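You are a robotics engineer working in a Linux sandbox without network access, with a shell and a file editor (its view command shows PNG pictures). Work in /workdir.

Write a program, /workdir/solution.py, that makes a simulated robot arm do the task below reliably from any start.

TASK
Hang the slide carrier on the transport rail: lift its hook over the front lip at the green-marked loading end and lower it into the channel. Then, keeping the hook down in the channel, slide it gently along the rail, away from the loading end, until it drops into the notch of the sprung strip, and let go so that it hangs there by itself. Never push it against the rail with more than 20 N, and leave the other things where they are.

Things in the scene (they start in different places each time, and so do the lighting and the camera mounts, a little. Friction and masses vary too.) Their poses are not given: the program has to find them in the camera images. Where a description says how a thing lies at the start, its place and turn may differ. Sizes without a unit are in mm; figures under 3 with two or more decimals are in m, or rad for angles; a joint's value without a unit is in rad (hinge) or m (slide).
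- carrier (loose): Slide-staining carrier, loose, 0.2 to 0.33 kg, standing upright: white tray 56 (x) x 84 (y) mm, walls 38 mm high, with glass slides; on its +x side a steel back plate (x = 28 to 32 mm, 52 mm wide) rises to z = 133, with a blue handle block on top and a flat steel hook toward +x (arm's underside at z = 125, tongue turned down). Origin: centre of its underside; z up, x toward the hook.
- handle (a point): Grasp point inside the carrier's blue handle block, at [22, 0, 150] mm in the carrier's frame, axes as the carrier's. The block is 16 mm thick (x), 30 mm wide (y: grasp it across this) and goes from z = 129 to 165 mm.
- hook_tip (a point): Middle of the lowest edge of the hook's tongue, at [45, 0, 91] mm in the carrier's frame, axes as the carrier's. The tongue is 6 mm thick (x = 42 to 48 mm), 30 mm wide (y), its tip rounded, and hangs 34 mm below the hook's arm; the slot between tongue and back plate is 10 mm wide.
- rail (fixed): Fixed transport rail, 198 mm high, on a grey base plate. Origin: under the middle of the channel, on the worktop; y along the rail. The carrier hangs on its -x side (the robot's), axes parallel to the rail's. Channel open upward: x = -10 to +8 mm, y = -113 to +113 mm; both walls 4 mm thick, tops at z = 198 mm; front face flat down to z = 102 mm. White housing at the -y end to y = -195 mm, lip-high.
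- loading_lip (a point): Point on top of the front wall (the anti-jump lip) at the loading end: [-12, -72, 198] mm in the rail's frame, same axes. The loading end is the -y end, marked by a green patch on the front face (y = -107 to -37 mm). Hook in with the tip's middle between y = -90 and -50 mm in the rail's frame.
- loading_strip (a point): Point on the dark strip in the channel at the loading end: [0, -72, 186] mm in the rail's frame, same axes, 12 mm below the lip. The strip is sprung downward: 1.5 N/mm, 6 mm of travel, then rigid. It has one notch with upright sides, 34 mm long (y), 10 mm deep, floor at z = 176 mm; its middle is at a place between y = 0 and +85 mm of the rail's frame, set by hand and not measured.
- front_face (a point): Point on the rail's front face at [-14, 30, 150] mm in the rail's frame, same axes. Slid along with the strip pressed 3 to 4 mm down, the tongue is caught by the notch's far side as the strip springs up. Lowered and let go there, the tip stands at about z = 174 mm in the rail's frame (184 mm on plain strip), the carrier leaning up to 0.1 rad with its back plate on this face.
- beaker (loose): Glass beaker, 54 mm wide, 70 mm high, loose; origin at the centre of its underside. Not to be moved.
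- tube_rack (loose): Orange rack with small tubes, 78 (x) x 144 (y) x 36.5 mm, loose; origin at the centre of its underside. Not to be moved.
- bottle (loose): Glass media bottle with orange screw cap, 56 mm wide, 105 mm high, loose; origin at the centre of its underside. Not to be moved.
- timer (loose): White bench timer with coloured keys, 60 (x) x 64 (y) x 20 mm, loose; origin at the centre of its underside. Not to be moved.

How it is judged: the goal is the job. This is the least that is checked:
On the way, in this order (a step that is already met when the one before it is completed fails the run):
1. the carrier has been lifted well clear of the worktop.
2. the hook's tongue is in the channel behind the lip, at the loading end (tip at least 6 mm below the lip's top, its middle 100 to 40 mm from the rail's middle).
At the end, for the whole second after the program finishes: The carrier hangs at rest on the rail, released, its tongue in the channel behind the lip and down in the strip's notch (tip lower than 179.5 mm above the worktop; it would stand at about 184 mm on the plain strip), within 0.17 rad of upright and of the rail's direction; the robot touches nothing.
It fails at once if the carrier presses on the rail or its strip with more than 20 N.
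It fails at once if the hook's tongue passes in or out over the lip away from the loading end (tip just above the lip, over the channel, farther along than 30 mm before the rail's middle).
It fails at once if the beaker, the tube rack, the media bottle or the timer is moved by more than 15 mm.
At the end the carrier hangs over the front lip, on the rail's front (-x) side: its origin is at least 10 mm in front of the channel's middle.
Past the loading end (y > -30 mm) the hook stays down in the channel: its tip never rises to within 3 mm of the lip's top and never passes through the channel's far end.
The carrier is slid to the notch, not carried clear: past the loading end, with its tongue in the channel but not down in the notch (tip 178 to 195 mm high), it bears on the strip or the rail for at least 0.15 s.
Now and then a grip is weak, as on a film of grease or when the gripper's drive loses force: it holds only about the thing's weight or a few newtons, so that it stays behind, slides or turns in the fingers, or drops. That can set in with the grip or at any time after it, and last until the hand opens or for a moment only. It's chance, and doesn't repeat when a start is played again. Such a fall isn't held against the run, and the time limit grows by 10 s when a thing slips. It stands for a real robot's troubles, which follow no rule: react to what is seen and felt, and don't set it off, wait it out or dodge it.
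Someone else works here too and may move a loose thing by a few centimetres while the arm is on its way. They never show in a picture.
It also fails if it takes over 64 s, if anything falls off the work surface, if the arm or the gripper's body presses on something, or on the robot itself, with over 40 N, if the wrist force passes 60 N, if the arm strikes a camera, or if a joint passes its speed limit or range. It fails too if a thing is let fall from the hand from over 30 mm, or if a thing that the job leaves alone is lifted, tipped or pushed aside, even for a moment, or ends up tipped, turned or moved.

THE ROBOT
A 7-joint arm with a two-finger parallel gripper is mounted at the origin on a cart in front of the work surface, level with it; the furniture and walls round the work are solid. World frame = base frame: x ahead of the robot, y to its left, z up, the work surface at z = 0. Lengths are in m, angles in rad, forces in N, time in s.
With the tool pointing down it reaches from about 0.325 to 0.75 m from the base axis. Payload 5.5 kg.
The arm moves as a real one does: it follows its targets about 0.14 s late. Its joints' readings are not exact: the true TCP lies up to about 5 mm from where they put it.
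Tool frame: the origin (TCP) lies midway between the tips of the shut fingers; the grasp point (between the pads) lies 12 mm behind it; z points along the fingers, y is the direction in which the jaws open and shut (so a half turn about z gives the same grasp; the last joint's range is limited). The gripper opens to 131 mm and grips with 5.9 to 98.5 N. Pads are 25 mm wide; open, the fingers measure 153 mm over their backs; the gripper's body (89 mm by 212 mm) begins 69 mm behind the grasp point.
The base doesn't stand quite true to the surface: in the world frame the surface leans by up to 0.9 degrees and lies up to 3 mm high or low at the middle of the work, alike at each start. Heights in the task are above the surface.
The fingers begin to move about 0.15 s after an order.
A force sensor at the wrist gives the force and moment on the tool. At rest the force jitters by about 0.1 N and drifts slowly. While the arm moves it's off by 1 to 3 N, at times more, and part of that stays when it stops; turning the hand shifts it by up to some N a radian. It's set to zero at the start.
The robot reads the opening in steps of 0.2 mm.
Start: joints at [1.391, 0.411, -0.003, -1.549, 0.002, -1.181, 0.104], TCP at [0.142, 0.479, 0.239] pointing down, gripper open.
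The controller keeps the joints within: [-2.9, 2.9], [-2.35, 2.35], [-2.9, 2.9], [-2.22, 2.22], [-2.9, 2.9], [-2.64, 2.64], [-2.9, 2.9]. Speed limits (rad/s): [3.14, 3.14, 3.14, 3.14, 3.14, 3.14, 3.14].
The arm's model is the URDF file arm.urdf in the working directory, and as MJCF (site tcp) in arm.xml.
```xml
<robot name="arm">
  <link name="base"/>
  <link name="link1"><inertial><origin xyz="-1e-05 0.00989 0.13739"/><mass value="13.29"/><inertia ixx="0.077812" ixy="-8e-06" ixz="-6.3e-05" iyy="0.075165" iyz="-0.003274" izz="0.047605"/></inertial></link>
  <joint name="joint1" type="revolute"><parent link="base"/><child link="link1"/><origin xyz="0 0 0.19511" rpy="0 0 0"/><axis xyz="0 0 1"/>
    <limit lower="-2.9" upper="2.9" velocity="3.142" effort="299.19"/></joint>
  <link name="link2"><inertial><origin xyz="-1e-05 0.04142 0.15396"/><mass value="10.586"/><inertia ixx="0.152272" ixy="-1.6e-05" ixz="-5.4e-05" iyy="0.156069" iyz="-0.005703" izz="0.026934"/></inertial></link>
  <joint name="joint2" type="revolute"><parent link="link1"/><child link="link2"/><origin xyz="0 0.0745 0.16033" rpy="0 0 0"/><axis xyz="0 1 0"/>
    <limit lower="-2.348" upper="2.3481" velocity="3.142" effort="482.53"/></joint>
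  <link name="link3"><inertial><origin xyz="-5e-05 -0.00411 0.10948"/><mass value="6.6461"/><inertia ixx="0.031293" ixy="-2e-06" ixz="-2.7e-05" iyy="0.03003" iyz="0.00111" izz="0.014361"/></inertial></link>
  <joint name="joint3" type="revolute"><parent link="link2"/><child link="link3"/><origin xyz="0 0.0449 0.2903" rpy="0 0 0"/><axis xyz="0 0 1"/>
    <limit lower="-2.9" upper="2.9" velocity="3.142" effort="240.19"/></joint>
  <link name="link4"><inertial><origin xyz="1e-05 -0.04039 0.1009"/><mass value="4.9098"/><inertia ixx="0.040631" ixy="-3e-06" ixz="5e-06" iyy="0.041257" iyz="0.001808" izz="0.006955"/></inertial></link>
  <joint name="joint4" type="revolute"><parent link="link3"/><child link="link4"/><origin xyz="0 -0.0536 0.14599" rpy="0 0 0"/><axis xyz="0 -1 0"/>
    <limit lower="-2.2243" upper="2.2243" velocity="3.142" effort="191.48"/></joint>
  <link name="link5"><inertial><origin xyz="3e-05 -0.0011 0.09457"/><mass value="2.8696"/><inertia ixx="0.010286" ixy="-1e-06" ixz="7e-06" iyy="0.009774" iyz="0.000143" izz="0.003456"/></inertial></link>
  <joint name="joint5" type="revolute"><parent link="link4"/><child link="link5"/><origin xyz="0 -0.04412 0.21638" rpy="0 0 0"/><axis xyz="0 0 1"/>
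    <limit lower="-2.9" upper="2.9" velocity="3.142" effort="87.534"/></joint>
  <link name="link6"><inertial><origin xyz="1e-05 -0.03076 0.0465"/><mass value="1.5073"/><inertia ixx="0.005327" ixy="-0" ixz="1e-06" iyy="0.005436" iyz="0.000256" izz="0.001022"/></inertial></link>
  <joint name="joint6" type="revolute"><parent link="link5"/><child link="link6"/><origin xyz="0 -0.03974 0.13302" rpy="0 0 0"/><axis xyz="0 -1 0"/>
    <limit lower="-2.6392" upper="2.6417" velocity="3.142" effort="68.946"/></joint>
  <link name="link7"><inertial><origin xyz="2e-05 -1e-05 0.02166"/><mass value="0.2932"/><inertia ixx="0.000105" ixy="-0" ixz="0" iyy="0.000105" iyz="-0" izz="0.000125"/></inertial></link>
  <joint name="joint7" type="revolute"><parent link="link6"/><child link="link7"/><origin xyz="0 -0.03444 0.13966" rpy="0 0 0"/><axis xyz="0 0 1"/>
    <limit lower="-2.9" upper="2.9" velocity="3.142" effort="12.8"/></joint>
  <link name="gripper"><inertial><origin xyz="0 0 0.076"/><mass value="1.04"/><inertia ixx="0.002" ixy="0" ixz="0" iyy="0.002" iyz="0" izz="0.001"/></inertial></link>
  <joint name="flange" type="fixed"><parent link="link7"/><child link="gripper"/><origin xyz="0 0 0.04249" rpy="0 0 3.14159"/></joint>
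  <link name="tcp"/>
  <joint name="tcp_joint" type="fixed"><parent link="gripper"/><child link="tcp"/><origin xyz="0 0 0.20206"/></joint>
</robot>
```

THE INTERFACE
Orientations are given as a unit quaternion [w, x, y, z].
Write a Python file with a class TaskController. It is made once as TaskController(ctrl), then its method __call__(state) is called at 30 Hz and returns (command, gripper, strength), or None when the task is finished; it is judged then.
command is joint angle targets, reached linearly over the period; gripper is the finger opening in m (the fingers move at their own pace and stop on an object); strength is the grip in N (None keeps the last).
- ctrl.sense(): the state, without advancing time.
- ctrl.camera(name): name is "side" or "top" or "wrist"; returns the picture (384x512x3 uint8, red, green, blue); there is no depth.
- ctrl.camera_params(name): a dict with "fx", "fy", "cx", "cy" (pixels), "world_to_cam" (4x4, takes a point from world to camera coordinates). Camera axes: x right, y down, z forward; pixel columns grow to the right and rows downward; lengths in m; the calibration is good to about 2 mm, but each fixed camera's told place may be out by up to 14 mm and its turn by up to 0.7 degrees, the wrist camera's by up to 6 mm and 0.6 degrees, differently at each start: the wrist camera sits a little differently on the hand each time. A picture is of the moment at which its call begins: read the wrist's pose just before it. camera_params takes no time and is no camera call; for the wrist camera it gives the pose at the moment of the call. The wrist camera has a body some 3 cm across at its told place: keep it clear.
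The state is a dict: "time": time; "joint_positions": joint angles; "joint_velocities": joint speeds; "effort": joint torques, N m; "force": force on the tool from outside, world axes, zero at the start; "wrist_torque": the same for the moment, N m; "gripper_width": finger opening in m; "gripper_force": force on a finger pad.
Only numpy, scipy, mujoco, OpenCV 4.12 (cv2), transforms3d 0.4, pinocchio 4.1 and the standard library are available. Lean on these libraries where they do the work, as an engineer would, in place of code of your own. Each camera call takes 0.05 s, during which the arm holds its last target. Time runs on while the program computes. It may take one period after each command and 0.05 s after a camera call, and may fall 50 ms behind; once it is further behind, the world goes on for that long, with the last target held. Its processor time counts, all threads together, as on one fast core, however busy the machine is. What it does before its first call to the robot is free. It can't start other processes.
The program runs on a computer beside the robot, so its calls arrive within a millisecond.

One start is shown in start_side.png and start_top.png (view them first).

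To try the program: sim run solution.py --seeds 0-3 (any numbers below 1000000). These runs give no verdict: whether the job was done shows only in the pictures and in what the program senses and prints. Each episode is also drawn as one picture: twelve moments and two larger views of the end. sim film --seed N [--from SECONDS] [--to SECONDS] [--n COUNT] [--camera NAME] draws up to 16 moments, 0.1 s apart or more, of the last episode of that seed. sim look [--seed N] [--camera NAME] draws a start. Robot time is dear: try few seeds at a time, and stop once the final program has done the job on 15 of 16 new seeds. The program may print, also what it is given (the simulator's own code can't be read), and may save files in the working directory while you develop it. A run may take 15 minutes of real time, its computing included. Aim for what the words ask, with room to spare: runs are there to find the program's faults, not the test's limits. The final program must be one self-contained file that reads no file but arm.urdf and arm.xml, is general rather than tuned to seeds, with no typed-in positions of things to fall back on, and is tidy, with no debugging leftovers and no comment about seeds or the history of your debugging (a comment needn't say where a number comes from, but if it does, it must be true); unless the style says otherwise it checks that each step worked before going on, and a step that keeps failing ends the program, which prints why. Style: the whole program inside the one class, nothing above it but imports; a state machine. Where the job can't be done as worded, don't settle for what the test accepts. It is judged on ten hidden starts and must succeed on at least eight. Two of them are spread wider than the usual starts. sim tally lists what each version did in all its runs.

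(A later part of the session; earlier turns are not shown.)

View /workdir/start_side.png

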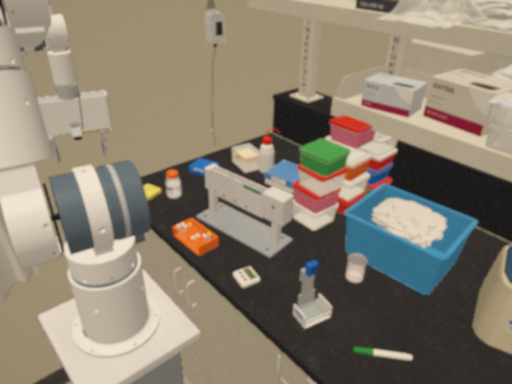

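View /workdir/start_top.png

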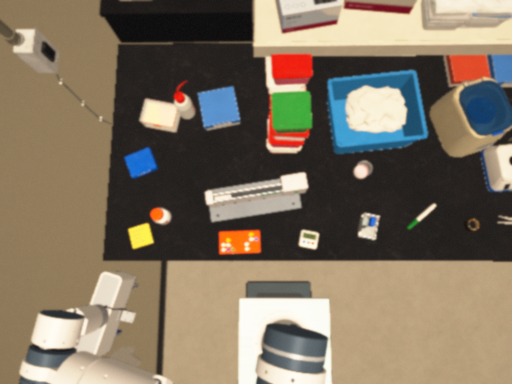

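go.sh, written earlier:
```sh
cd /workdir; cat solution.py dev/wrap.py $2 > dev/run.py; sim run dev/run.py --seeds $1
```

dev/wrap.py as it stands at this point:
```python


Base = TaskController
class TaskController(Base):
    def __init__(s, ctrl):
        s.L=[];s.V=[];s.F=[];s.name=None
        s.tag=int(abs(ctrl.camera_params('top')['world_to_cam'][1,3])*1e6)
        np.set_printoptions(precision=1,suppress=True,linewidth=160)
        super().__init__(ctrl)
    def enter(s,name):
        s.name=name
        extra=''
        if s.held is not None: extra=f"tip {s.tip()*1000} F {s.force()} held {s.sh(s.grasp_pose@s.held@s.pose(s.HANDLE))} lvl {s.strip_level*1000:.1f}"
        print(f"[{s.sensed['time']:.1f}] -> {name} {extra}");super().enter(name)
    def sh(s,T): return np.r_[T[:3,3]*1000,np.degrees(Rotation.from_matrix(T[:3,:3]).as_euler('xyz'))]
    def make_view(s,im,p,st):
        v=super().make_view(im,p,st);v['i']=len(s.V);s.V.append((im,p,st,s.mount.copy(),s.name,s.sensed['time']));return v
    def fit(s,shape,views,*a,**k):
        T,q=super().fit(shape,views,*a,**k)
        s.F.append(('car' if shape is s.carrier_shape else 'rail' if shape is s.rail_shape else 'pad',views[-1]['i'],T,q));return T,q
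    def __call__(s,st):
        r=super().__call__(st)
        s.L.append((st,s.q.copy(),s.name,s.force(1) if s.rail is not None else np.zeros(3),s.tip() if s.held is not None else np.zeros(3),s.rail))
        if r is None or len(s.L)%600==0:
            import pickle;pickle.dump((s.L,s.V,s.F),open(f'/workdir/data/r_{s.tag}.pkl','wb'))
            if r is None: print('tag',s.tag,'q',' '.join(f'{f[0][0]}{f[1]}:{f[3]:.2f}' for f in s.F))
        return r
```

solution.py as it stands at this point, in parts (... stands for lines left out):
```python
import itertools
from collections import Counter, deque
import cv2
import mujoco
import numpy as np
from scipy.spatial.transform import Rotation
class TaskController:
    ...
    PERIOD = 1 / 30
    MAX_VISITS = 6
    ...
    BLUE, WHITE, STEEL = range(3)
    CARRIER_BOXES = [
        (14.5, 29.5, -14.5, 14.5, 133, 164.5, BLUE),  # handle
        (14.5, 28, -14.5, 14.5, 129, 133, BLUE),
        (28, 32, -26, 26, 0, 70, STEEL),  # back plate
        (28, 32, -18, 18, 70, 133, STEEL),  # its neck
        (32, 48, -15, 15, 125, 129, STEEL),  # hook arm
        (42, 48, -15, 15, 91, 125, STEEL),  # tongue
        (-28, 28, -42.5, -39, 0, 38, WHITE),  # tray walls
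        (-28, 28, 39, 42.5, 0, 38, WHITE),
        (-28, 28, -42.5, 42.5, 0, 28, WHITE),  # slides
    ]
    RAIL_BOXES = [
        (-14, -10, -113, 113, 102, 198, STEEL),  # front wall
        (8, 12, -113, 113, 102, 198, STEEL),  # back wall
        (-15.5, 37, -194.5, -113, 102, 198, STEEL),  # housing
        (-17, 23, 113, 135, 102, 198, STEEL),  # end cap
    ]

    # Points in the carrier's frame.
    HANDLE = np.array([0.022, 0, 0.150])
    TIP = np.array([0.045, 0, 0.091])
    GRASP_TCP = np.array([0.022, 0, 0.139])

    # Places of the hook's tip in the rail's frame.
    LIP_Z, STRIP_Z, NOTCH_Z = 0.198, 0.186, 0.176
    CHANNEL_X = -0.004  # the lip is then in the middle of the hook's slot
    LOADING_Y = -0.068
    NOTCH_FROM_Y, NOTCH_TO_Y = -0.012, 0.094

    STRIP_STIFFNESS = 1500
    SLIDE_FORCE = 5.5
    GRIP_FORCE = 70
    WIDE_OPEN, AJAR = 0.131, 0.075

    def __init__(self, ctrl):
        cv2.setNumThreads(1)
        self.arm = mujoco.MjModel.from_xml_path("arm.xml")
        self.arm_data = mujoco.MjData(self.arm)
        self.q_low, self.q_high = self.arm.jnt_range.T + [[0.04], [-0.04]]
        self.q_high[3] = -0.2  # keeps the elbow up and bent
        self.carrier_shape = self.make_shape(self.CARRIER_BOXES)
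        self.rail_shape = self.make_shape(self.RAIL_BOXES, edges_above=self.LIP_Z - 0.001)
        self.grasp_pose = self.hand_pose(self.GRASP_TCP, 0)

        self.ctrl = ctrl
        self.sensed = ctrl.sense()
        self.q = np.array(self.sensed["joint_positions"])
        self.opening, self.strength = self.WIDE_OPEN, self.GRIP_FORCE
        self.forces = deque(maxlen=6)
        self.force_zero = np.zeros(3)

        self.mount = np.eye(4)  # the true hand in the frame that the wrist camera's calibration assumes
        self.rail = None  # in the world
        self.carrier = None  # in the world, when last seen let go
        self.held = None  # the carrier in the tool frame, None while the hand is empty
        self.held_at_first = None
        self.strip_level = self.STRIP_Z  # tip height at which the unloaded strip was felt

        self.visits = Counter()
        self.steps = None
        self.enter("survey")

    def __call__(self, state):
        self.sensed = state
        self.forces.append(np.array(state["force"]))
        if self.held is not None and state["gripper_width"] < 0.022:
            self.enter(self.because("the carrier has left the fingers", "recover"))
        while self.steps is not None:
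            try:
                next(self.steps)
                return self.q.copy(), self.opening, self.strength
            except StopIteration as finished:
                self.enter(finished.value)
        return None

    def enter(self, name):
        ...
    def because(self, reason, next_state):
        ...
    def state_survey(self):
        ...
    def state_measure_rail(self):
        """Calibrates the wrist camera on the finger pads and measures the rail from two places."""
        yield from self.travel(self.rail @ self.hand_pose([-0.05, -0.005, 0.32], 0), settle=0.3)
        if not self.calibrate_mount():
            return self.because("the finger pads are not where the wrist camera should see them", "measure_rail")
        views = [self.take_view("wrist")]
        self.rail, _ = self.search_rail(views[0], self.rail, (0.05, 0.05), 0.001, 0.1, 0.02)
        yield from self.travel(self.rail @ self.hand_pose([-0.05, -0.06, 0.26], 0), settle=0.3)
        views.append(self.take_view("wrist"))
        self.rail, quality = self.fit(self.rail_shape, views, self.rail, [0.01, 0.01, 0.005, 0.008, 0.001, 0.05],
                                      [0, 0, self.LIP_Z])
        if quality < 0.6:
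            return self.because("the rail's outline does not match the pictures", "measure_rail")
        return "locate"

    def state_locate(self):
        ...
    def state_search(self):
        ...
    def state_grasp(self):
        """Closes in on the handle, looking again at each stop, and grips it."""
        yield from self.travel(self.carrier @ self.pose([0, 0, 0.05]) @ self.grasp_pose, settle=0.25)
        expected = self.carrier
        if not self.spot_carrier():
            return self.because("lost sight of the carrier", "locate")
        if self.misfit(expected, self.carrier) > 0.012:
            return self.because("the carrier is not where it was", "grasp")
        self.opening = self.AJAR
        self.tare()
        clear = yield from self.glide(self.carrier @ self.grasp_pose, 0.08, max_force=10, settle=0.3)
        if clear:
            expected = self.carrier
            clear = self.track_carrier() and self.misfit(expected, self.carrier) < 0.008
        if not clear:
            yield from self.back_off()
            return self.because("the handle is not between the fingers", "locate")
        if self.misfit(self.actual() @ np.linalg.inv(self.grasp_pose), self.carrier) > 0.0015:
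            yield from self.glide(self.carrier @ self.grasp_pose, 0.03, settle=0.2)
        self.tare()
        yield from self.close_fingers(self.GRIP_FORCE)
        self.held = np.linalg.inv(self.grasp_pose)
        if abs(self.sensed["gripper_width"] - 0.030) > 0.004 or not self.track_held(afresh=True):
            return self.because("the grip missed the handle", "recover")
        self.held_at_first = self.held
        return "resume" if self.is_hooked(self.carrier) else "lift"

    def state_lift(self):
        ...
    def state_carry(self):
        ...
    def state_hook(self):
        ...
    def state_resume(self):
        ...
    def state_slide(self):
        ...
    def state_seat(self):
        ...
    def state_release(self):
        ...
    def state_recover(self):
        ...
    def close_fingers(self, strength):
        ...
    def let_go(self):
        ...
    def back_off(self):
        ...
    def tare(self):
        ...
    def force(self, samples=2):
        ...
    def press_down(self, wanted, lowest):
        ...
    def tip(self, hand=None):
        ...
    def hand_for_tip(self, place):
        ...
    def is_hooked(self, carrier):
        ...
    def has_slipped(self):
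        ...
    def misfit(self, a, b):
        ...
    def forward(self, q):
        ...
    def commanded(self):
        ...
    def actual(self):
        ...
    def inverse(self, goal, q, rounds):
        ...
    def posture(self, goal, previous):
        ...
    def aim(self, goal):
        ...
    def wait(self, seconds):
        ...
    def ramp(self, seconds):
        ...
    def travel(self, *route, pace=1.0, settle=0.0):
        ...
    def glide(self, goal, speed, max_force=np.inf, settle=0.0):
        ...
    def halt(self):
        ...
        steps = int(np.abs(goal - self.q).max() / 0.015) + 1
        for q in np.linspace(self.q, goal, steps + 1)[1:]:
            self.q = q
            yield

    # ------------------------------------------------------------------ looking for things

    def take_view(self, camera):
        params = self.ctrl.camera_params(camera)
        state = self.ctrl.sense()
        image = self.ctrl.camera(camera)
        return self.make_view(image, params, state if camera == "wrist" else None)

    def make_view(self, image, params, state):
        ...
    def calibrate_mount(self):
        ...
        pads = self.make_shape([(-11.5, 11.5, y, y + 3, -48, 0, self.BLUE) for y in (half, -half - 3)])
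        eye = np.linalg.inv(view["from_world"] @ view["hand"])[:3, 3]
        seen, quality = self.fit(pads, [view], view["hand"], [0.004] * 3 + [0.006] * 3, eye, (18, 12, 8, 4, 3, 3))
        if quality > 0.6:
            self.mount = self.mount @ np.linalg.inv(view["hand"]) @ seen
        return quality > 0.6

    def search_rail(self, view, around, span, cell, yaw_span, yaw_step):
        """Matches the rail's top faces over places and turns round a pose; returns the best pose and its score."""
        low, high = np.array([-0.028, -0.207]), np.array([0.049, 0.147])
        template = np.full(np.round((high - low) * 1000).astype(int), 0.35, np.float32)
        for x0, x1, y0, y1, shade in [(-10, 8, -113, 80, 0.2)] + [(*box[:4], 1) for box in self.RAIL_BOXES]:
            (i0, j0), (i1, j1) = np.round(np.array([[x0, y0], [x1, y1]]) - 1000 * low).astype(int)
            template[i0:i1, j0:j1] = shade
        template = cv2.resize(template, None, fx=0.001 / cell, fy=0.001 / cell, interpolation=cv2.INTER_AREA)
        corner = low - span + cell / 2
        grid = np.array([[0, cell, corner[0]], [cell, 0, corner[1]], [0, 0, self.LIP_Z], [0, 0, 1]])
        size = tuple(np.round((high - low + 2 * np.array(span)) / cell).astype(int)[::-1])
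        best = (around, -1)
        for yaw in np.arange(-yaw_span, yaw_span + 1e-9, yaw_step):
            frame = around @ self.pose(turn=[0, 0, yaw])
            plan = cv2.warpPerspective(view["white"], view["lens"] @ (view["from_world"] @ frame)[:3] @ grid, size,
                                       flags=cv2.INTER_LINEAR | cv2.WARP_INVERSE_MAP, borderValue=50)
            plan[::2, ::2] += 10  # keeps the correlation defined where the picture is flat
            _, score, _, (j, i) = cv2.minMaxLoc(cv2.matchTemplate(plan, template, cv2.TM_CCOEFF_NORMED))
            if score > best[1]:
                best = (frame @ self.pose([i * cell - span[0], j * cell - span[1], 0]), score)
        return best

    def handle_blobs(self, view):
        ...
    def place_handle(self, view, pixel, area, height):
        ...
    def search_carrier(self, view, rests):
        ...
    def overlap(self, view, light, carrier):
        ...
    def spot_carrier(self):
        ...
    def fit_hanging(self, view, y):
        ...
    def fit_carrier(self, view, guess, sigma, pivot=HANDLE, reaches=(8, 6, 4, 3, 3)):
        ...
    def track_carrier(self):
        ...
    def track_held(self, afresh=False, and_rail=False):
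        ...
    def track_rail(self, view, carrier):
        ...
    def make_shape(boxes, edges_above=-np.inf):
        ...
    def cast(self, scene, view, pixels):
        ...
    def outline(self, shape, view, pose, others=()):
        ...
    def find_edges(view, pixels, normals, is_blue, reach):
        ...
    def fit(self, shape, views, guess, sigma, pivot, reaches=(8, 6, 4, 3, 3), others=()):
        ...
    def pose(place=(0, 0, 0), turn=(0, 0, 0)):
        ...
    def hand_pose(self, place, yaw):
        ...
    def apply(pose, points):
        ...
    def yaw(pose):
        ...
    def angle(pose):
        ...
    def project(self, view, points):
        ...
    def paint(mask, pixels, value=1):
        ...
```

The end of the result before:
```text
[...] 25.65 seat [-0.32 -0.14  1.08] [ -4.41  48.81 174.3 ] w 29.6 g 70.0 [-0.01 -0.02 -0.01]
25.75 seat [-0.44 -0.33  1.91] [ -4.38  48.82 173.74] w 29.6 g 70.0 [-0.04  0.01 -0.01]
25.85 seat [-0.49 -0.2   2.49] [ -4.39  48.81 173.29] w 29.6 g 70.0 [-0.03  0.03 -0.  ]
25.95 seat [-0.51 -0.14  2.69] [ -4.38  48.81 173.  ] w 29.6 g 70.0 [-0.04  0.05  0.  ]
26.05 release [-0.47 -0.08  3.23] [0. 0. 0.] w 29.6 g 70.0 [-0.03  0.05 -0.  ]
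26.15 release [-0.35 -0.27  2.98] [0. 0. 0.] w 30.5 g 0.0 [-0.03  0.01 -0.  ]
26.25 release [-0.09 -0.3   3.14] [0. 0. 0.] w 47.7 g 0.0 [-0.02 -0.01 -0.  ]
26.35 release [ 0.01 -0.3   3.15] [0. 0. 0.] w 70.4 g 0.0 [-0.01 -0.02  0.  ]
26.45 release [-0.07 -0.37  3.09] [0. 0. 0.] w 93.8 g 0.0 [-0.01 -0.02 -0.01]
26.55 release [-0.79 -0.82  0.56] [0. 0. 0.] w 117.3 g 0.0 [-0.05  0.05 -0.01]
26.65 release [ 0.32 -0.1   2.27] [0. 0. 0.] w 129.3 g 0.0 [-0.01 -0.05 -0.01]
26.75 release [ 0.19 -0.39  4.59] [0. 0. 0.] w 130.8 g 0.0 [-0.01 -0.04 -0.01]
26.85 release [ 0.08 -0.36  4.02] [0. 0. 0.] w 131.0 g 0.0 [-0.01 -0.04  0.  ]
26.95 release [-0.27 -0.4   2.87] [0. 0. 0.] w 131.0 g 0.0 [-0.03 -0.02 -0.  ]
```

```bash
cd /workdir; python3 - <<'E'
s=open('solution.py').read()
def rep(a,b):
    global s
    assert s.count(a)==1,(a,s.count(a));s=s.replace(a,b)
def between(a,b,new):
    global s
    i=s.index(a);j=s.index(b,i);s=s[:i]+new+s[j:]
between("    def take_view","    def search_rail",'''    def take_picture(self, camera):
        params = self.ctrl.camera_params(camera)
        state = self.ctrl.sense() if camera == "wrist" else None
        return self.ctrl.camera(camera), params, state

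    def take_view(self, camera):
        return self.make_view(*self.take_picture(camera))

    def make_view(self, image, params, state, hide_fingers=True):
        """A picture with its camera model; state is the robot's state for a wrist picture, else None."""
        red, green, blue = cv2.split(image.astype(np.float32))
        view = {
            "lens": np.array([[params["fx"], 0, params["cx"]], [0, params["fy"], params["cy"]], [0, 0, 1]]),
            "from_world": np.array(params["world_to_cam"]),
            "blue": np.clip(blue - red, 0, 110),
            "grey": green,
            "white": np.minimum(np.minimum(red, green), blue),
            "handle": (blue - red > 45) & (blue - green > 0.42 * (blue - red)),
            "hidden": np.zeros(image.shape[:2], np.uint8),
        }
        if state is not None:
            hand = view["hand"] = self.forward(state["joint_positions"])
            view["from_world"] = view["from_world"] @ hand @ self.mount @ np.linalg.inv(hand)
            body_row = self.project(view, self.apply(hand, self.BODY_EDGE))[1]
            view["hidden"][int(body_row):] = 1
            half = 500 * state["gripper_width"]
            for side in (-1, 1) if hide_fingers else ():
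                finger = [(x, side * (half + y), z) for x in (-13, 13) for y, z in self.FINGER_PROFILE]
                self.paint(view["hidden"], self.project(view, self.apply(hand, np.array(finger) / 1000)))
        return view

    def calibrate_mount(self, pictures):
        """Measures how the wrist camera sits on the hand from where it sees the open fingers' pads."""
        half = 500 * self.sensed["gripper_width"]
        pads = self.make_shape([(-11.5, 11.5, y, y + 3, -48, 0, self.BLUE) for y in (half, -half - 3)])
        self.mount = np.eye(4)
        for reaches in ((18, 12, 8, 5), (5, 4, 3, 3)):
            views = [self.make_view(*picture, hide_fingers=False) for picture in pictures]
            for view in views:
                view["from_world"] = view["from_world"] @ view["hand"]
            eye = np.linalg.inv(views[0]["from_world"])[:3, 3]
            seen, quality = self.fit(pads, views, np.eye(4), [0.004] * 3 + [0.004] * 3, eye, reaches)
            self.mount = self.mount @ seen
        return quality > 0.45

''')
between("        yield from self.travel(self.rail @ self.hand_pose([-0.05, -0.005","        self.rail, quality = self.fit(self.rail_shape, views",'''        pictures = [self.take_picture("wrist")]
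        for place in ([-0.05, -0.005, 0.32], [-0.05, -0.06, 0.26]):
            yield from self.travel(self.rail @ self.hand_pose(place, 0), settle=0.3)
            pictures.append(self.take_picture("wrist"))
        if not self.calibrate_mount(pictures):
            return self.because("the finger pads are not where the wrist camera should see them", "measure_rail")
        views = [self.make_view(*picture) for picture in pictures[1:]]
        self.rail, _ = self.search_rail(views[0], self.rail, (0.05, 0.05), 0.001, 0.1, 0.02)
''')
rep('''
    # Points in the carrier's frame.''','''    FINGER_PROFILE = ((-1, 1), (8.5, 1), (-1, -50), (12, -72))  # (out from the pad's face, tool z) in mm
    BODY_EDGE = np.array([0.031, 0, -0.102])  # where the gripper's body cuts off the wrist picture, tool frame

    # Points in the carrier's frame.''')
rep("0, 0.139]","0, 0.138]")
rep("    GRIP_FORCE = 70\n","    LIGHT_GRIP, FIRM_GRIP, HARD_GRIP = 5.9, 45, 95\n")
s=s.replace("self.GRIP_FORCE","self.FIRM_GRIP")
rep('''        if self.held is not None and state["gripper_width"] < 0.022:
            self.enter(self.because("the carrier has left the fingers", "recover"))
''','''        if self.held is not None:
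            if state["gripper_width"] < 0.022:
                self.enter(self.because("the carrier has left the fingers", "recover"))
            elif state["gripper_force"] < 0.7 * self.FIRM_GRIP and self.strength == self.FIRM_GRIP:
                self.strength = self.because("the grip feels weak; squeezing harder", self.HARD_GRIP)
''')
open('solution.py','w').write(s)
w=open('dev/wrap.py').read()
w=w.replace("""    def make_view(s,im,p,st):
        v=super().make_view(im,p,st);v['i']=len(s.V);s.V.append((im,p,st,s.mount.copy(),s.name,s.sensed['time']));return v""","""    def make_view(s,im,p,st,**k):
        v=super().make_view(im,p,st,**k)
        if k: v['i']=-1;return v
        v['i']=len(s.V);s.V.append((im,p,st,s.mount.copy(),s.name,s.sensed['time']));return v""")
w=w.replace("        r=super().__call__(st)\n","        r=s.hack(super().__call__(st))\n").replace("    def sh(s","    def hack(s,r): return r\n    def sh(s")
w=w.replace("        if r is None or len","""        if s.held is not None and st['gripper_force']<.7*Base.FIRM_GRIP and s.strength>20: print('   weak',round(st['time'],2),round(st['gripper_force'],1),round(st['gripper_width']*1000,1))
        if r is None or len""")
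open('dev/wrap.py','w').write(w)
E
cat > dev/drop.py <<'E'
Logged = TaskController
class TaskController(Logged):
    t0=None;STOP=True
    def hack(s,r):
        if r is None: return r
        t=s.sensed['time']
        if s.t0 is None and s.held is not None and s.name in('carry','hook'):
            tip=s.tip();y=[-.3,-.22,-.14,-.0685][s.tag%4]
            if tip[2]>.205 and tip[1]>y-.002: s.t0=t;print('DROP at',tip*1000)
        if s.t0 is not None and t<s.t0+.35: return r[0],.033,r[2]
        if s.STOP and s.t0 is not None and s.name in('search','grasp'):
            s.take_view('top');s.take_view('side');return None
        return r
E
dev/py "
for tag in (532970,519585,539538,501878,547248,524324,532367):
  L,V,F=load(tag);s.sensed=V[1][2];Q=[];f0=TaskController.fit
  def f(*a,**k):
        r=f0(s,*a,**k);Q.append(round(float(r[1]),2));return r
  s.fit=f
  for idx in ([1],[3],[1,3,4]): s.calibrate_mount([V[i][:3] for i in idx]);print(tag,sh(s.mount),Q[-2:])
"; bash dev/go.sh 5,7,8,9,10,11 dev/drop.py
```

```text
532970 [ 4.21  0.55  1.03 -0.13  0.03  0.18] [0.53, 0.92]
532970 [ 4.16  0.47  0.88 -0.12  0.02  0.16] [0.49, 0.89]
532970 [ 4.21  0.56  1.03 -0.22  0.    0.3 ] [0.52, 0.86]
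519585 [-0.15  0.66 -4.19  0.04 -0.05 -0.11] [0.71, 0.63]
519585 [-0.    0.66 -4.15  0.01 -0.04 -0.06] [0.79, 0.67]
519585 [-0.15  0.67 -4.18 -0.   -0.09 -0.16] [0.81, 0.69]
539538 [ 1.46 -0.78  3.58 -0.01 -0.   -0.07] [0.74, 0.95]
539538 [ 1.43 -0.79  3.54 -0.01  0.   -0.05] [0.69, 0.95]
539538 [ 1.48 -0.83  3.74 -0.03 -0.06 -0.14] [0.72, 0.94]
501878 [-2.13 -5.2  -0.5   0.07 -0.03 -0.04] [0.74, 0.67]
501878 [-2.19 -4.94 -1.7   0.12 -0.05  0.05] [0.81, 0.72]
501878 [-2.23 -5.19 -0.55  0.05 -0.06 -0.11] [0.73, 0.7]
547248 [-3.09  0.49 -1.1   0.12 -0.05 -0.1 ] [0.79, 0.76]
547248 [-3.1   0.52 -1.05  0.09 -0.06 -0.07] [0.87, 0.81]
547248 [-3.14  0.49 -1.13  0.2  -0.09 -0.18] [0.79, 0.75]
524324 [ 0.31 -1.   -2.27 -0.   -0.04 -0.02] [0.89, 0.79]
524324 [ 0.36 -1.05 -2.26  0.03 -0.03 -0.  ] [0.75, 0.62]
524324 [ 0.29 -1.04 -2.29  0.01 -0.08 -0.05] [0.84, 0.78]
532367 [-4.55 -0.13  0.98 -0.17 -0.04  0.19] [0.95, 0.78]
532367 [-4.55 -0.16  1.   -0.15 -0.04  0.21] [0.84, 0.74]
532367 [-4.45 -0.11  0.94 -0.27 -0.06  0.27] [0.89, 0.82]
seed 5: ran (11.98 s)
  peaks (forces smoothed over 0.04 s; joint_speed as a share of its limit): {'wrist_N': 3.97, 'joint_speed': 0.65}
  printed:
    [0.0] -> survey 
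    [0.1] -> measure_rail 
    [2.8] -> locate 
    [4.4] -> grasp 
    [6.8] -> lift tip [-126.6 -338.2   92.9] F [-0.4 -0.1  0.4] held [ 21.4   0.  149.3   0.    0.1  -0. ] lvl 186.0
    [7.5] -> carry tip [-127.2 -337.6  112.1] F [-0.  -0.1 -2.5] held [ 21.4   0.  149.3   0.    0.1  -0. ] lvl 186.0
    DROP at [ -49.4 -141.7  216.1]
     10.1 s: the grip feels weak; squeezing harder
       weak 10.05 0.0 30.5
       weak 10.08 0.0 31.8
       weak 10.12 0.0 32.4
       weak 10.15 0.0 32.7
       weak 10.18 0.0 32.9
       weak 10.22 0.0 32.9
       weak 10.25 0.0 33.0
       weak 10.28 0.0 33.0
       weak 10.32 0.0 33.0
       weak 10.35 0.0 33.0
       weak 10.38 0.0 33.0
       weak 10.42 0.0 32.1
       weak 10.45 0.0 27.9
     10.5 s: the carrier has left the fingers
    [10.5] -> recover tip [-48.5 -70.7 215.7] F [0.1 0.3 0. ] held [ 21.4   0.  149.3   0.    0.1  -0. ] lvl 186.0
       weak 10.48 0.0 21.9
     10.5 s: the carrier has left the fingers
    [10.5] -> recover tip [-48.9 -70.1 215.4] F [ 0.   0.2 -0.1] held [ 21.4   0.  149.3   0.    0.1  -0. ] lvl 186.0
       weak 10.52 0.0 14.9
     10.6 s: the carrier has left the fingers
    [10.6] -> recover tip [-49.2 -69.7 215.1] F [-0.1  0.2 -0.2] held [ 21.4   0.  149.3   0.    0.1  -0. ] lvl 186.0
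       weak 10.55 0.0 7.9
     10.6 s: the carrier has left the fingers
    [10.6] -> recover tip [-49.2 -69.5 215.1] F [-0.1  0.2 -0.3] held [ 21.4   0.  149.3   0.    0.1  -0. ] lvl 186.0
       weak 10.58 0.0 3.9
     10.6 s: the carrier has left the fingers
    [10.6] -> recover tip [-49.  -69.7 215.2] F [ 0.3  0.1 -0.2] held [ 21.4   0.  149.3   0.    0.1  -0. ] lvl 186.0
       weak 10.62 0.0 2.0
     10.7 s: the carrier has left the fingers
    [10.7] -> recover tip [-49.2 -70.  215.2] F [ 0.3 -0.3 -0.1] held [ 21.4   0.  149.3   0.    0.1  -0. ] lvl 186.0
       weak 10.65 0.0 0.9
     10.7 s: the carrier has left the fingers
    [10.7] -> recover tip [-49.2 -69.8 215.1] F [-0.1 -0.3 -0.2] held [ 21.4   0.  149.3   0.    0.1  -0. ] lvl 186.0
     10.7 s: giving up: 'recover' was tried 6 times
       weak 10.68 0.0 0.5
    tag 532970 q p-1:0.51 p-1:0.88 r2:0.92 c3:0.95 c3:0.95 c3:0.96 c4:0.92 c4:0.92 c4:0.92 c5:0.88 c6:0.90 c7:0.87
seed 7: ran (16.43 s, 0.05 s of it while the program computed)
  peaks (forces smoothed over 0.04 s; joint_speed as a share of its limit): {'wrist_N': 4.03, 'joint_speed': 0.66}
  printed:
    [0.0] -> survey 
    [0.1] -> measure_rail 
    [3.0] -> locate 
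    [5.4] -> grasp 
    [8.2] -> lift tip [ -49.7 -463.6   93.5] F [-0.1 -0.1 -1.9] held [ 22.9   0.1 151.    0.1   0.2  -0. ] lvl 186.0
    [9.0] -> carry tip [ -50.5 -464.3  113.7] F [ 0.1  0.  -3. ] held [ 22.9   0.1 151.    0.1   0.2  -0. ] lvl 186.0
    DROP at [ -50.6 -138.6  214.1]
     14.5 s: the grip feels weak; squeezing harder
       weak 14.5 0.0 30.5
       weak 14.53 0.0 31.8
       weak 14.57 0.0 32.4
       weak 14.6 0.0 32.7
       weak 14.63 0.0 32.9
       weak 14.67 0.0 32.9
       weak 14.7 0.0 33.0
       weak 14.73 0.0 33.0
       weak 14.77 0.0 33.0
       weak 14.8 0.0 33.0
       weak 14.83 0.0 33.0
       weak 14.87 0.0 32.1
       weak 14.9 0.0 27.9
     14.9 s: the carrier has left the fingers
    [14.9] -> recover tip [-49.8 -68.2 214.3] F [ 0.6 -0.5 -0. ] held [ 22.9   0.1 151.    0.1   0.2  -0. ] lvl 186.0
       weak 14.93 0.0 21.9
     15.0 s: the carrier has left the fingers
    [15.0] -> recover tip [-49.8 -68.3 214.3] F [ 0.5 -0.6 -0.1] held [ 22.9   0.1 151.    0.1   0.2  -0. ] lvl 186.0
       weak 14.97 0.0 14.9
     15.0 s: the carrier has left the fingers
    [15.0] -> recover tip [-49.8 -68.4 214.3] F [ 0.5 -0.8 -0.2] held [ 22.9   0.1 151.    0.1   0.2  -0. ] lvl 186.0
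       weak 15.0 0.0 7.9
     15.0 s: the carrier has left the fingers
    [15.0] -> recover tip [-49.8 -68.4 214.3] F [ 0.5 -0.8 -0.2] held [ 22.9   0.1 151.    0.1   0.2  -0. ] lvl 186.0
       weak 15.03 0.0 3.9
     15.1 s: the carrier has left the fingers
    [15.1] -> recover tip [-49.8 -68.3 214.3] F [ 0.5 -0.7 -0.2] held [ 22.9   0.1 151.    0.1   0.2  -0. ] lvl 186.0
       weak 15.07 0.0 2.0
     15.1 s: the carrier has left the fingers
    [15.1] -> recover tip [-49.8 -68.3 214.3] F [ 0.6 -0.6 -0.2] held [ 22.9   0.1 151.    0.1   0.2  -0. ] lvl 186.0
       weak 15.1 0.0 0.9
     15.1 s: the carrier has left the fingers
    [15.1] -> recover tip [-49.8 -68.3 214.3] F [ 0.5 -0.6 -0.2] held [ 22.9   0.1 151.    0.1   0.2  -0. ] lvl 186.0
     15.1 s: giving up: 'recover' was tried 6 times
       weak 15.13 0.0 0.5
    tag 519006 q p-1:0.81 p-1:0.74 r2:0.95 c3:0.96 c3:0.96 c3:0.96 c4:0.92 c4:0.92 c4:0.91 c5:0.80 c6:0.80 c7:0.80
seed 8: ran (12.67 s)
  peaks (forces smoothed over 0.04 s; joint_speed as a share of its limit): {'wrist_N': 4.29, 'joint_speed': 0.66}; upsets: ['carrier was moved 16 mm at 5.0 s']
  printed:
    [0.0] -> survey 
    [0.1] -> measure_rail 
    [2.6] -> locate 
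    [4.4] -> grasp 
      5.2 s: the carrier is not where it was
    [5.2] -> grasp 
    [7.5] -> lift tip [-104.5 -579.6   96.1] F [-0.   0.3 -0.3] held [ 22.6   0.  150.4   0.1   0.1  -0.1] lvl 186.0
    [8.2] -> carry tip [-104.8 -578.8  114.7] F [-0.1 -0.1 -2.3] held [ 22.6   0.  150.4   0.1   0.1  -0.1] lvl 186.0
    DROP at [  -6.8 -291.4  218.2]
     10.7 s: the grip feels weak; squeezing harder
       weak 10.73 0.0 30.5
       weak 10.77 0.0 31.8
       weak 10.8 0.0 32.4
       weak 10.83 5.1 32.7
       weak 10.87 6.6 33.0
       weak 10.9 0.0 33.0
       weak 10.93 0.0 33.0
       weak 10.97 0.0 33.0
       weak 11.0 0.0 33.0
       weak 11.03 0.0 33.0
       weak 11.07 0.0 33.0
       weak 11.1 0.0 32.1
       weak 11.13 0.0 27.9
     11.2 s: the carrier has left the fingers
    [11.2] -> recover tip [ -31.8 -107.6  217.5] F [-0.1  1.2 -0.4] held [ 22.6   0.  150.4   0.1   0.1  -0.1] lvl 186.0
       weak 11.17 0.0 21.9
     11.2 s: the carrier has left the fingers
    [11.2] -> recover tip [ -33.8 -101.8  217.4] F [-0.3  1.3 -0.2] held [ 22.6   0.  150.4   0.1   0.1  -0.1] lvl 186.0
       weak 11.2 0.0 14.9
     11.2 s: the carrier has left the fingers
    [11.2] -> recover tip [-35.8 -96.4 217.3] F [-0.8  1.3 -0.1] held [ 22.6   0.  150.4   0.1   0.1  -0.1] lvl 186.0
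       weak 11.23 0.0 7.9
     11.3 s: the carrier has left the fingers
    [11.3] -> recover tip [-37.3 -91.5 217.5] F [-0.7  2.6  0. ] held [ 22.6   0.  150.4   0.1   0.1  -0.1] lvl 186.0
       weak 11.27 0.0 3.9
     11.3 s: the carrier has left the fingers
    [11.3] -> recover tip [-37.7 -88.8 217.9] F [-0.6  4.1  0.1] held [ 22.6   0.  150.4   0.1   0.1  -0.1] lvl 186.0
       weak 11.3 0.0 2.0
     11.3 s: the carrier has left the fingers
    [11.3] -> recover tip [-37.4 -89.2 218.5] F [-0.2  3.1  0.2] held [ 22.6   0.  150.4   0.1   0.1  -0.1] lvl 186.0
       weak 11.33 0.0 0.9
     11.4 s: the carrier has left the fingers
    [11.4] -> recover tip [-37.4 -90.9 218.8] F [0.1 0.3 0.2] held [ 22.6   0.  150.4   0.1   0.1  -0.1] lvl 186.0
     11.4 s: giving up: 'recover' was tried 6 times
       weak 11.37 0.0 0.5
    tag 537172 q p-1:0.70 p-1:0.73 r2:0.95 c3:0.93 c3:0.93 c3:0.92 c4:0.92 c4:0.92 c4:0.92 c5:0.93 c5:0.93 c5:0.93 c6:0.82 c7:0.82 c8:0.82
seed 9: ran (12.13 s)
  peaks (forces smoothed over 0.04 s; joint_speed as a share of its limit): {'wrist_N': 4.68, 'joint_speed': 0.41}; upsets: ['carrier was moved 22 mm at 4.7 s']
  printed:
    [0.0] -> survey 
    [0.1] -> measure_rail 
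    [2.6] -> locate 
    [4.1] -> grasp 
      4.9 s: the carrier is not where it was
    [4.9] -> grasp 
    [7.1] -> lift tip [ -91.  -477.1   94.2] F [-0.5 -0.2 -0.3] held [ 21.7  -0.  150.6   0.   -0.    0. ] lvl 186.0
    [7.9] -> carry tip [ -91.6 -476.8  113.4] F [-0.3  0.  -3.3] held [ 21.7  -0.  150.6   0.   -0.    0. ] lvl 186.0
    DROP at [ -22.8 -210.3  216.9]
     10.2 s: the grip feels weak; squeezing harder
       weak 10.2 0.0 30.5
       weak 10.23 0.0 31.8
       weak 10.27 0.0 32.4
       weak 10.3 0.0 32.7
       weak 10.33 0.0 32.9
       weak 10.37 0.0 32.9
       weak 10.4 0.0 33.0
       weak 10.43 0.0 33.0
       weak 10.47 0.0 33.0
       weak 10.5 0.0 33.0
       weak 10.53 0.0 33.0
       weak 10.57 0.0 32.1
       weak 10.6 0.0 27.9
     10.6 s: the carrier has left the fingers
    [10.6] -> recover tip [-46.7 -73.1 216. ] F [-0.1  0.4 -0.3] held [ 21.7  -0.  150.6   0.   -0.    0. ] lvl 186.0
       weak 10.63 0.0 21.9
     10.7 s: the carrier has left the fingers
    [10.7] -> recover tip [-47.5 -71.5 215.6] F [-0.1  0.1 -0.6] held [ 21.7  -0.  150.6   0.   -0.    0. ] lvl 186.0
       weak 10.67 0.0 14.9
     10.7 s: the carrier has left the fingers
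    [10.7] -> recover tip [-48.1 -70.3 215.3] F [-0.3  0.2 -0.6] held [ 21.7  -0.  150.6   0.   -0.    0. ] lvl 186.0
       weak 10.7 0.0 7.9
     10.7 s: the carrier has left the fingers
    [10.7] -> recover tip [-48.4 -69.7 215.3] F [-0.4  0.5 -0.5] held [ 21.7  -0.  150.6   0.   -0.    0. ] lvl 186.0
       weak 10.73 0.0 3.9
     10.8 s: the carrier has left the fingers
    [10.8] -> recover tip [-48.1 -69.9 215.4] F [-0.2  0.3 -0. ] held [ 21.7  -0.  150.6   0.   -0.    0. ] lvl 186.0
       weak 10.77 0.0 2.0
     10.8 s: the carrier has left the fingers
    [10.8] -> recover tip [-48.1 -70.4 215.5] F [ 0.2 -0.5  0.2] held [ 21.7  -0.  150.6   0.   -0.    0. ] lvl 186.0
       weak 10.8 0.0 0.9
     10.8 s: the carrier has left the fingers
    [10.8] -> recover tip [-48.3 -70.4 215.4] F [-0.  -0.8 -0. ] held [ 21.7  -0.  150.6   0.   -0.    0. ] lvl 186.0
     10.8 s: giving up: 'recover' was tried 6 times
       weak 10.83 0.0 0.5
    tag 542897 q p-1:0.67 p-1:0.68 r2:0.93 c3:0.95 c3:0.95 c3:0.95 c4:0.85 c4:0.85 c4:0.85 c5:0.84 c5:0.84 c5:0.84 c6:0.78 c7:0.76 c8:0.76
seed 10: ran (13.5 s, 0.13 s of it while the program computed)
  peaks (forces smoothed over 0.04 s; joint_speed as a share of its limit): {'wrist_N': 4.7, 'joint_speed': 0.44}
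  printed:
    [0.0] -> survey 
    [0.1] -> measure_rail 
    [2.8] -> locate 
    [4.3] -> grasp 
    [6.6] -> lift tip [ -10.3 -490.8   95.4] F [-0.4 -0.1 -0.7] held [ 22.4  -0.  150.2   0.    0.    0. ] lvl 186.0
    [7.4] -> carry tip [ -11.2 -491.   114.7] F [-0.1 -0.1 -3.2] held [ 22.4  -0.  150.2   0.    0.    0. ] lvl 186.0
    DROP at [-50.2 -70.2 214.8]
     11.4 s: the grip feels weak; squeezing harder
       weak 11.45 0.0 30.5
       weak 11.48 0.0 31.8
       weak 11.52 0.0 32.4
    [11.6] -> hook tip [-49.5 -69.1 214.7] F [-0.2  0.1  0. ] held [ 22.4  -0.  150.2   0.    0.    0. ] lvl 186.0
       weak 11.55 0.0 32.7
       weak 11.77 0.0 33.0
       weak 11.8 0.0 33.0
       weak 11.83 0.0 33.0
       weak 11.87 0.0 33.0
       weak 11.9 0.0 33.0
       weak 11.93 0.0 32.1
       weak 11.97 0.0 27.9
     12.0 s: the carrier has left the fingers
    [12.0] -> recover tip [-55.8 -69.4 166.4] F [-0.  -0.1  0.1] held [10.6 -0.9 99.1 -0.  -5.1  0.1] lvl 186.0
       weak 12.0 0.0 21.9
     12.0 s: the carrier has left the fingers
    [12.0] -> recover tip [-55.6 -69.3 166.5] F [-0.1 -0.1  0. ] held [10.6 -0.9 99.1 -0.  -5.1  0.1] lvl 186.0
       weak 12.03 0.0 14.9
     12.1 s: the carrier has left the fingers
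    [12.1] -> recover tip [-55.4 -69.3 166.7] F [-0.   0.2  0.1] held [10.6 -0.9 99.1 -0.  -5.1  0.1] lvl 186.0
       weak 12.07 0.0 7.9
     12.1 s: the carrier has left the fingers
    [12.1] -> recover tip [-55.1 -69.1 166.7] F [0.3 0.2 0.2] held [10.6 -0.9 99.1 -0.  -5.1  0.1] lvl 186.0
       weak 12.1 0.0 3.9
     12.1 s: the carrier has left the fingers
    [12.1] -> recover tip [-55.2 -69.2 166.6] F [0.2 0.1 0.1] held [10.6 -0.9 99.1 -0.  -5.1  0.1] lvl 186.0
       weak 12.13 0.0 2.0
     12.2 s: the carrier has left the fingers
    [12.2] -> recover tip [-55.3 -69.2 166.6] F [-0.2 -0.   0.1] held [10.6 -0.9 99.1 -0.  -5.1  0.1] lvl 186.0
       weak 12.17 0.0 0.9
     12.2 s: the carrier has left the fingers
    [12.2] -> recover tip [-55.1 -69.1 166.7] F [ 0.  -0.1  0.3] held [10.6 -0.9 99.1 -0.  -5.1  0.1] lvl 186.0
     12.2 s: giving up: 'recover' was tried 6 times
       weak 12.2 0.0 0.5
    tag 524443 q p-1:0.89 p-1:0.87 r2:0.92 c3:0.92 c3:0.92 c3:0.93 c4:0.84 c4:0.84 c4:0.84 c5:0.87 c6:0.88 c7:0.88 c8:0.07 c8:0.28 c8:0.52 c8:0.49 c8:0.15 c8:0.50 c8:0.50 c8:0.25 c8:0.54 c8:0.57 c8:0.33 r8:0.85
seed 11: ran (13.28 s, 0.07 s of it while the program computed)
  peaks (forces smoothed over 0.04 s; joint_speed as a share of its limit): {'wrist_N': 4.14, 'joint_speed': 0.66}
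  printed:
    [0.0] -> survey 
    [0.1] -> measure_rail 
    [3.1] -> locate 
    [4.8] -> grasp 
    [7.6] -> lift tip [ -48.9 -486.8   93.4] F [ 0.2  0.3 -0.5] held [ 22.6  -0.3 150.    0.    0.2  -0. ] lvl 186.0
    [8.3] -> carry tip [ -49.8 -486.9  112.9] F [-0.  -0.3 -2.7] held [ 22.6  -0.3 150.    0.    0.2  -0. ] lvl 186.0
    DROP at [ -52.7 -298.2  219.6]
     11.3 s: the grip feels weak; squeezing harder
       weak 11.35 0.0 30.5
       weak 11.38 0.0 31.8
       weak 11.42 0.0 32.4
       weak 11.45 0.0 32.7
       weak 11.48 0.0 32.9
       weak 11.52 0.0 32.9
       weak 11.55 0.0 33.0
       weak 11.58 0.0 33.0
       weak 11.62 0.0 33.0
       weak 11.65 0.0 33.0
       weak 11.68 0.0 33.0
       weak 11.72 0.0 32.1
       weak 11.75 0.0 27.9
     11.8 s: the carrier has left the fingers
    [11.8] -> recover tip [ -71.2 -252.3  217.1] F [ 0.2 -0.1  0.5] held [ 22.6  -0.3 150.    0.    0.2  -0. ] lvl 186.0
       weak 11.78 0.0 21.9
     11.8 s: the carrier has left the fingers
    [11.8] -> recover tip [ -71.9 -251.7  216.7] F [ 0.  -0.2  0.4] held [ 22.6  -0.3 150.    0.    0.2  -0. ] lvl 186.0
       weak 11.82 0.0 14.9
     11.8 s: the carrier has left the fingers
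    [11.8] -> recover tip [ -72.6 -251.3  216.3] F [-0.4 -0.5  0.1] held [ 22.6  -0.3 150.    0.    0.2  -0. ] lvl 186.0
       weak 11.85 0.0 7.9
     11.9 s: the carrier has left the fingers
    [11.9] -> recover tip [ -72.9 -251.   216.2] F [-1.  -0.3 -0.2] held [ 22.6  -0.3 150.    0.    0.2  -0. ] lvl 186.0
       weak 11.88 0.0 3.9
     11.9 s: the carrier has left the fingers
    [11.9] -> recover tip [ -72.5 -251.2  216.4] F [-0.6 -0.3 -0.1] held [ 22.6  -0.3 150.    0.    0.2  -0. ] lvl 186.0
       weak 11.92 0.0 2.0
     11.9 s: the carrier has left the fingers
    [11.9] -> recover tip [ -72.5 -251.3  216.7] F [-0.1 -0.4  0.4] held [ 22.6  -0.3 150.    0.    0.2  -0. ] lvl 186.0
       weak 11.95 0.0 0.9
     12.0 s: the carrier has left the fingers
    [12.0] -> recover tip [ -72.7 -251.3  216.7] F [-0.4 -0.5  0.3] held [ 22.6  -0.3 150.    0.    0.2  -0. ] lvl 186.0
     12.0 s: giving up: 'recover' was tried 6 times
       weak 11.98 0.0 0.5
    tag 535692 q p-1:0.94 p-1:0.74 r2:0.91 c3:0.92 c3:0.93 c3:0.92 c4:0.89 c4:0.89 c4:0.89 c5:0.90 c6:0.89 c7:0.88
seed 5 drawn, picture: /workdir/pics/film_18_5.png
seed 7 drawn, picture: /workdir/pics/film_18_7.png
seed 8 drawn, picture: /workdir/pics/film_18_8.png
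seed 9 drawn, picture: /workdir/pics/film_18_9.png
seed 10 drawn, picture: /workdir/pics/film_18_10.png
seed 11 drawn, picture: /workdir/pics/film_18_11.png
6 run
```

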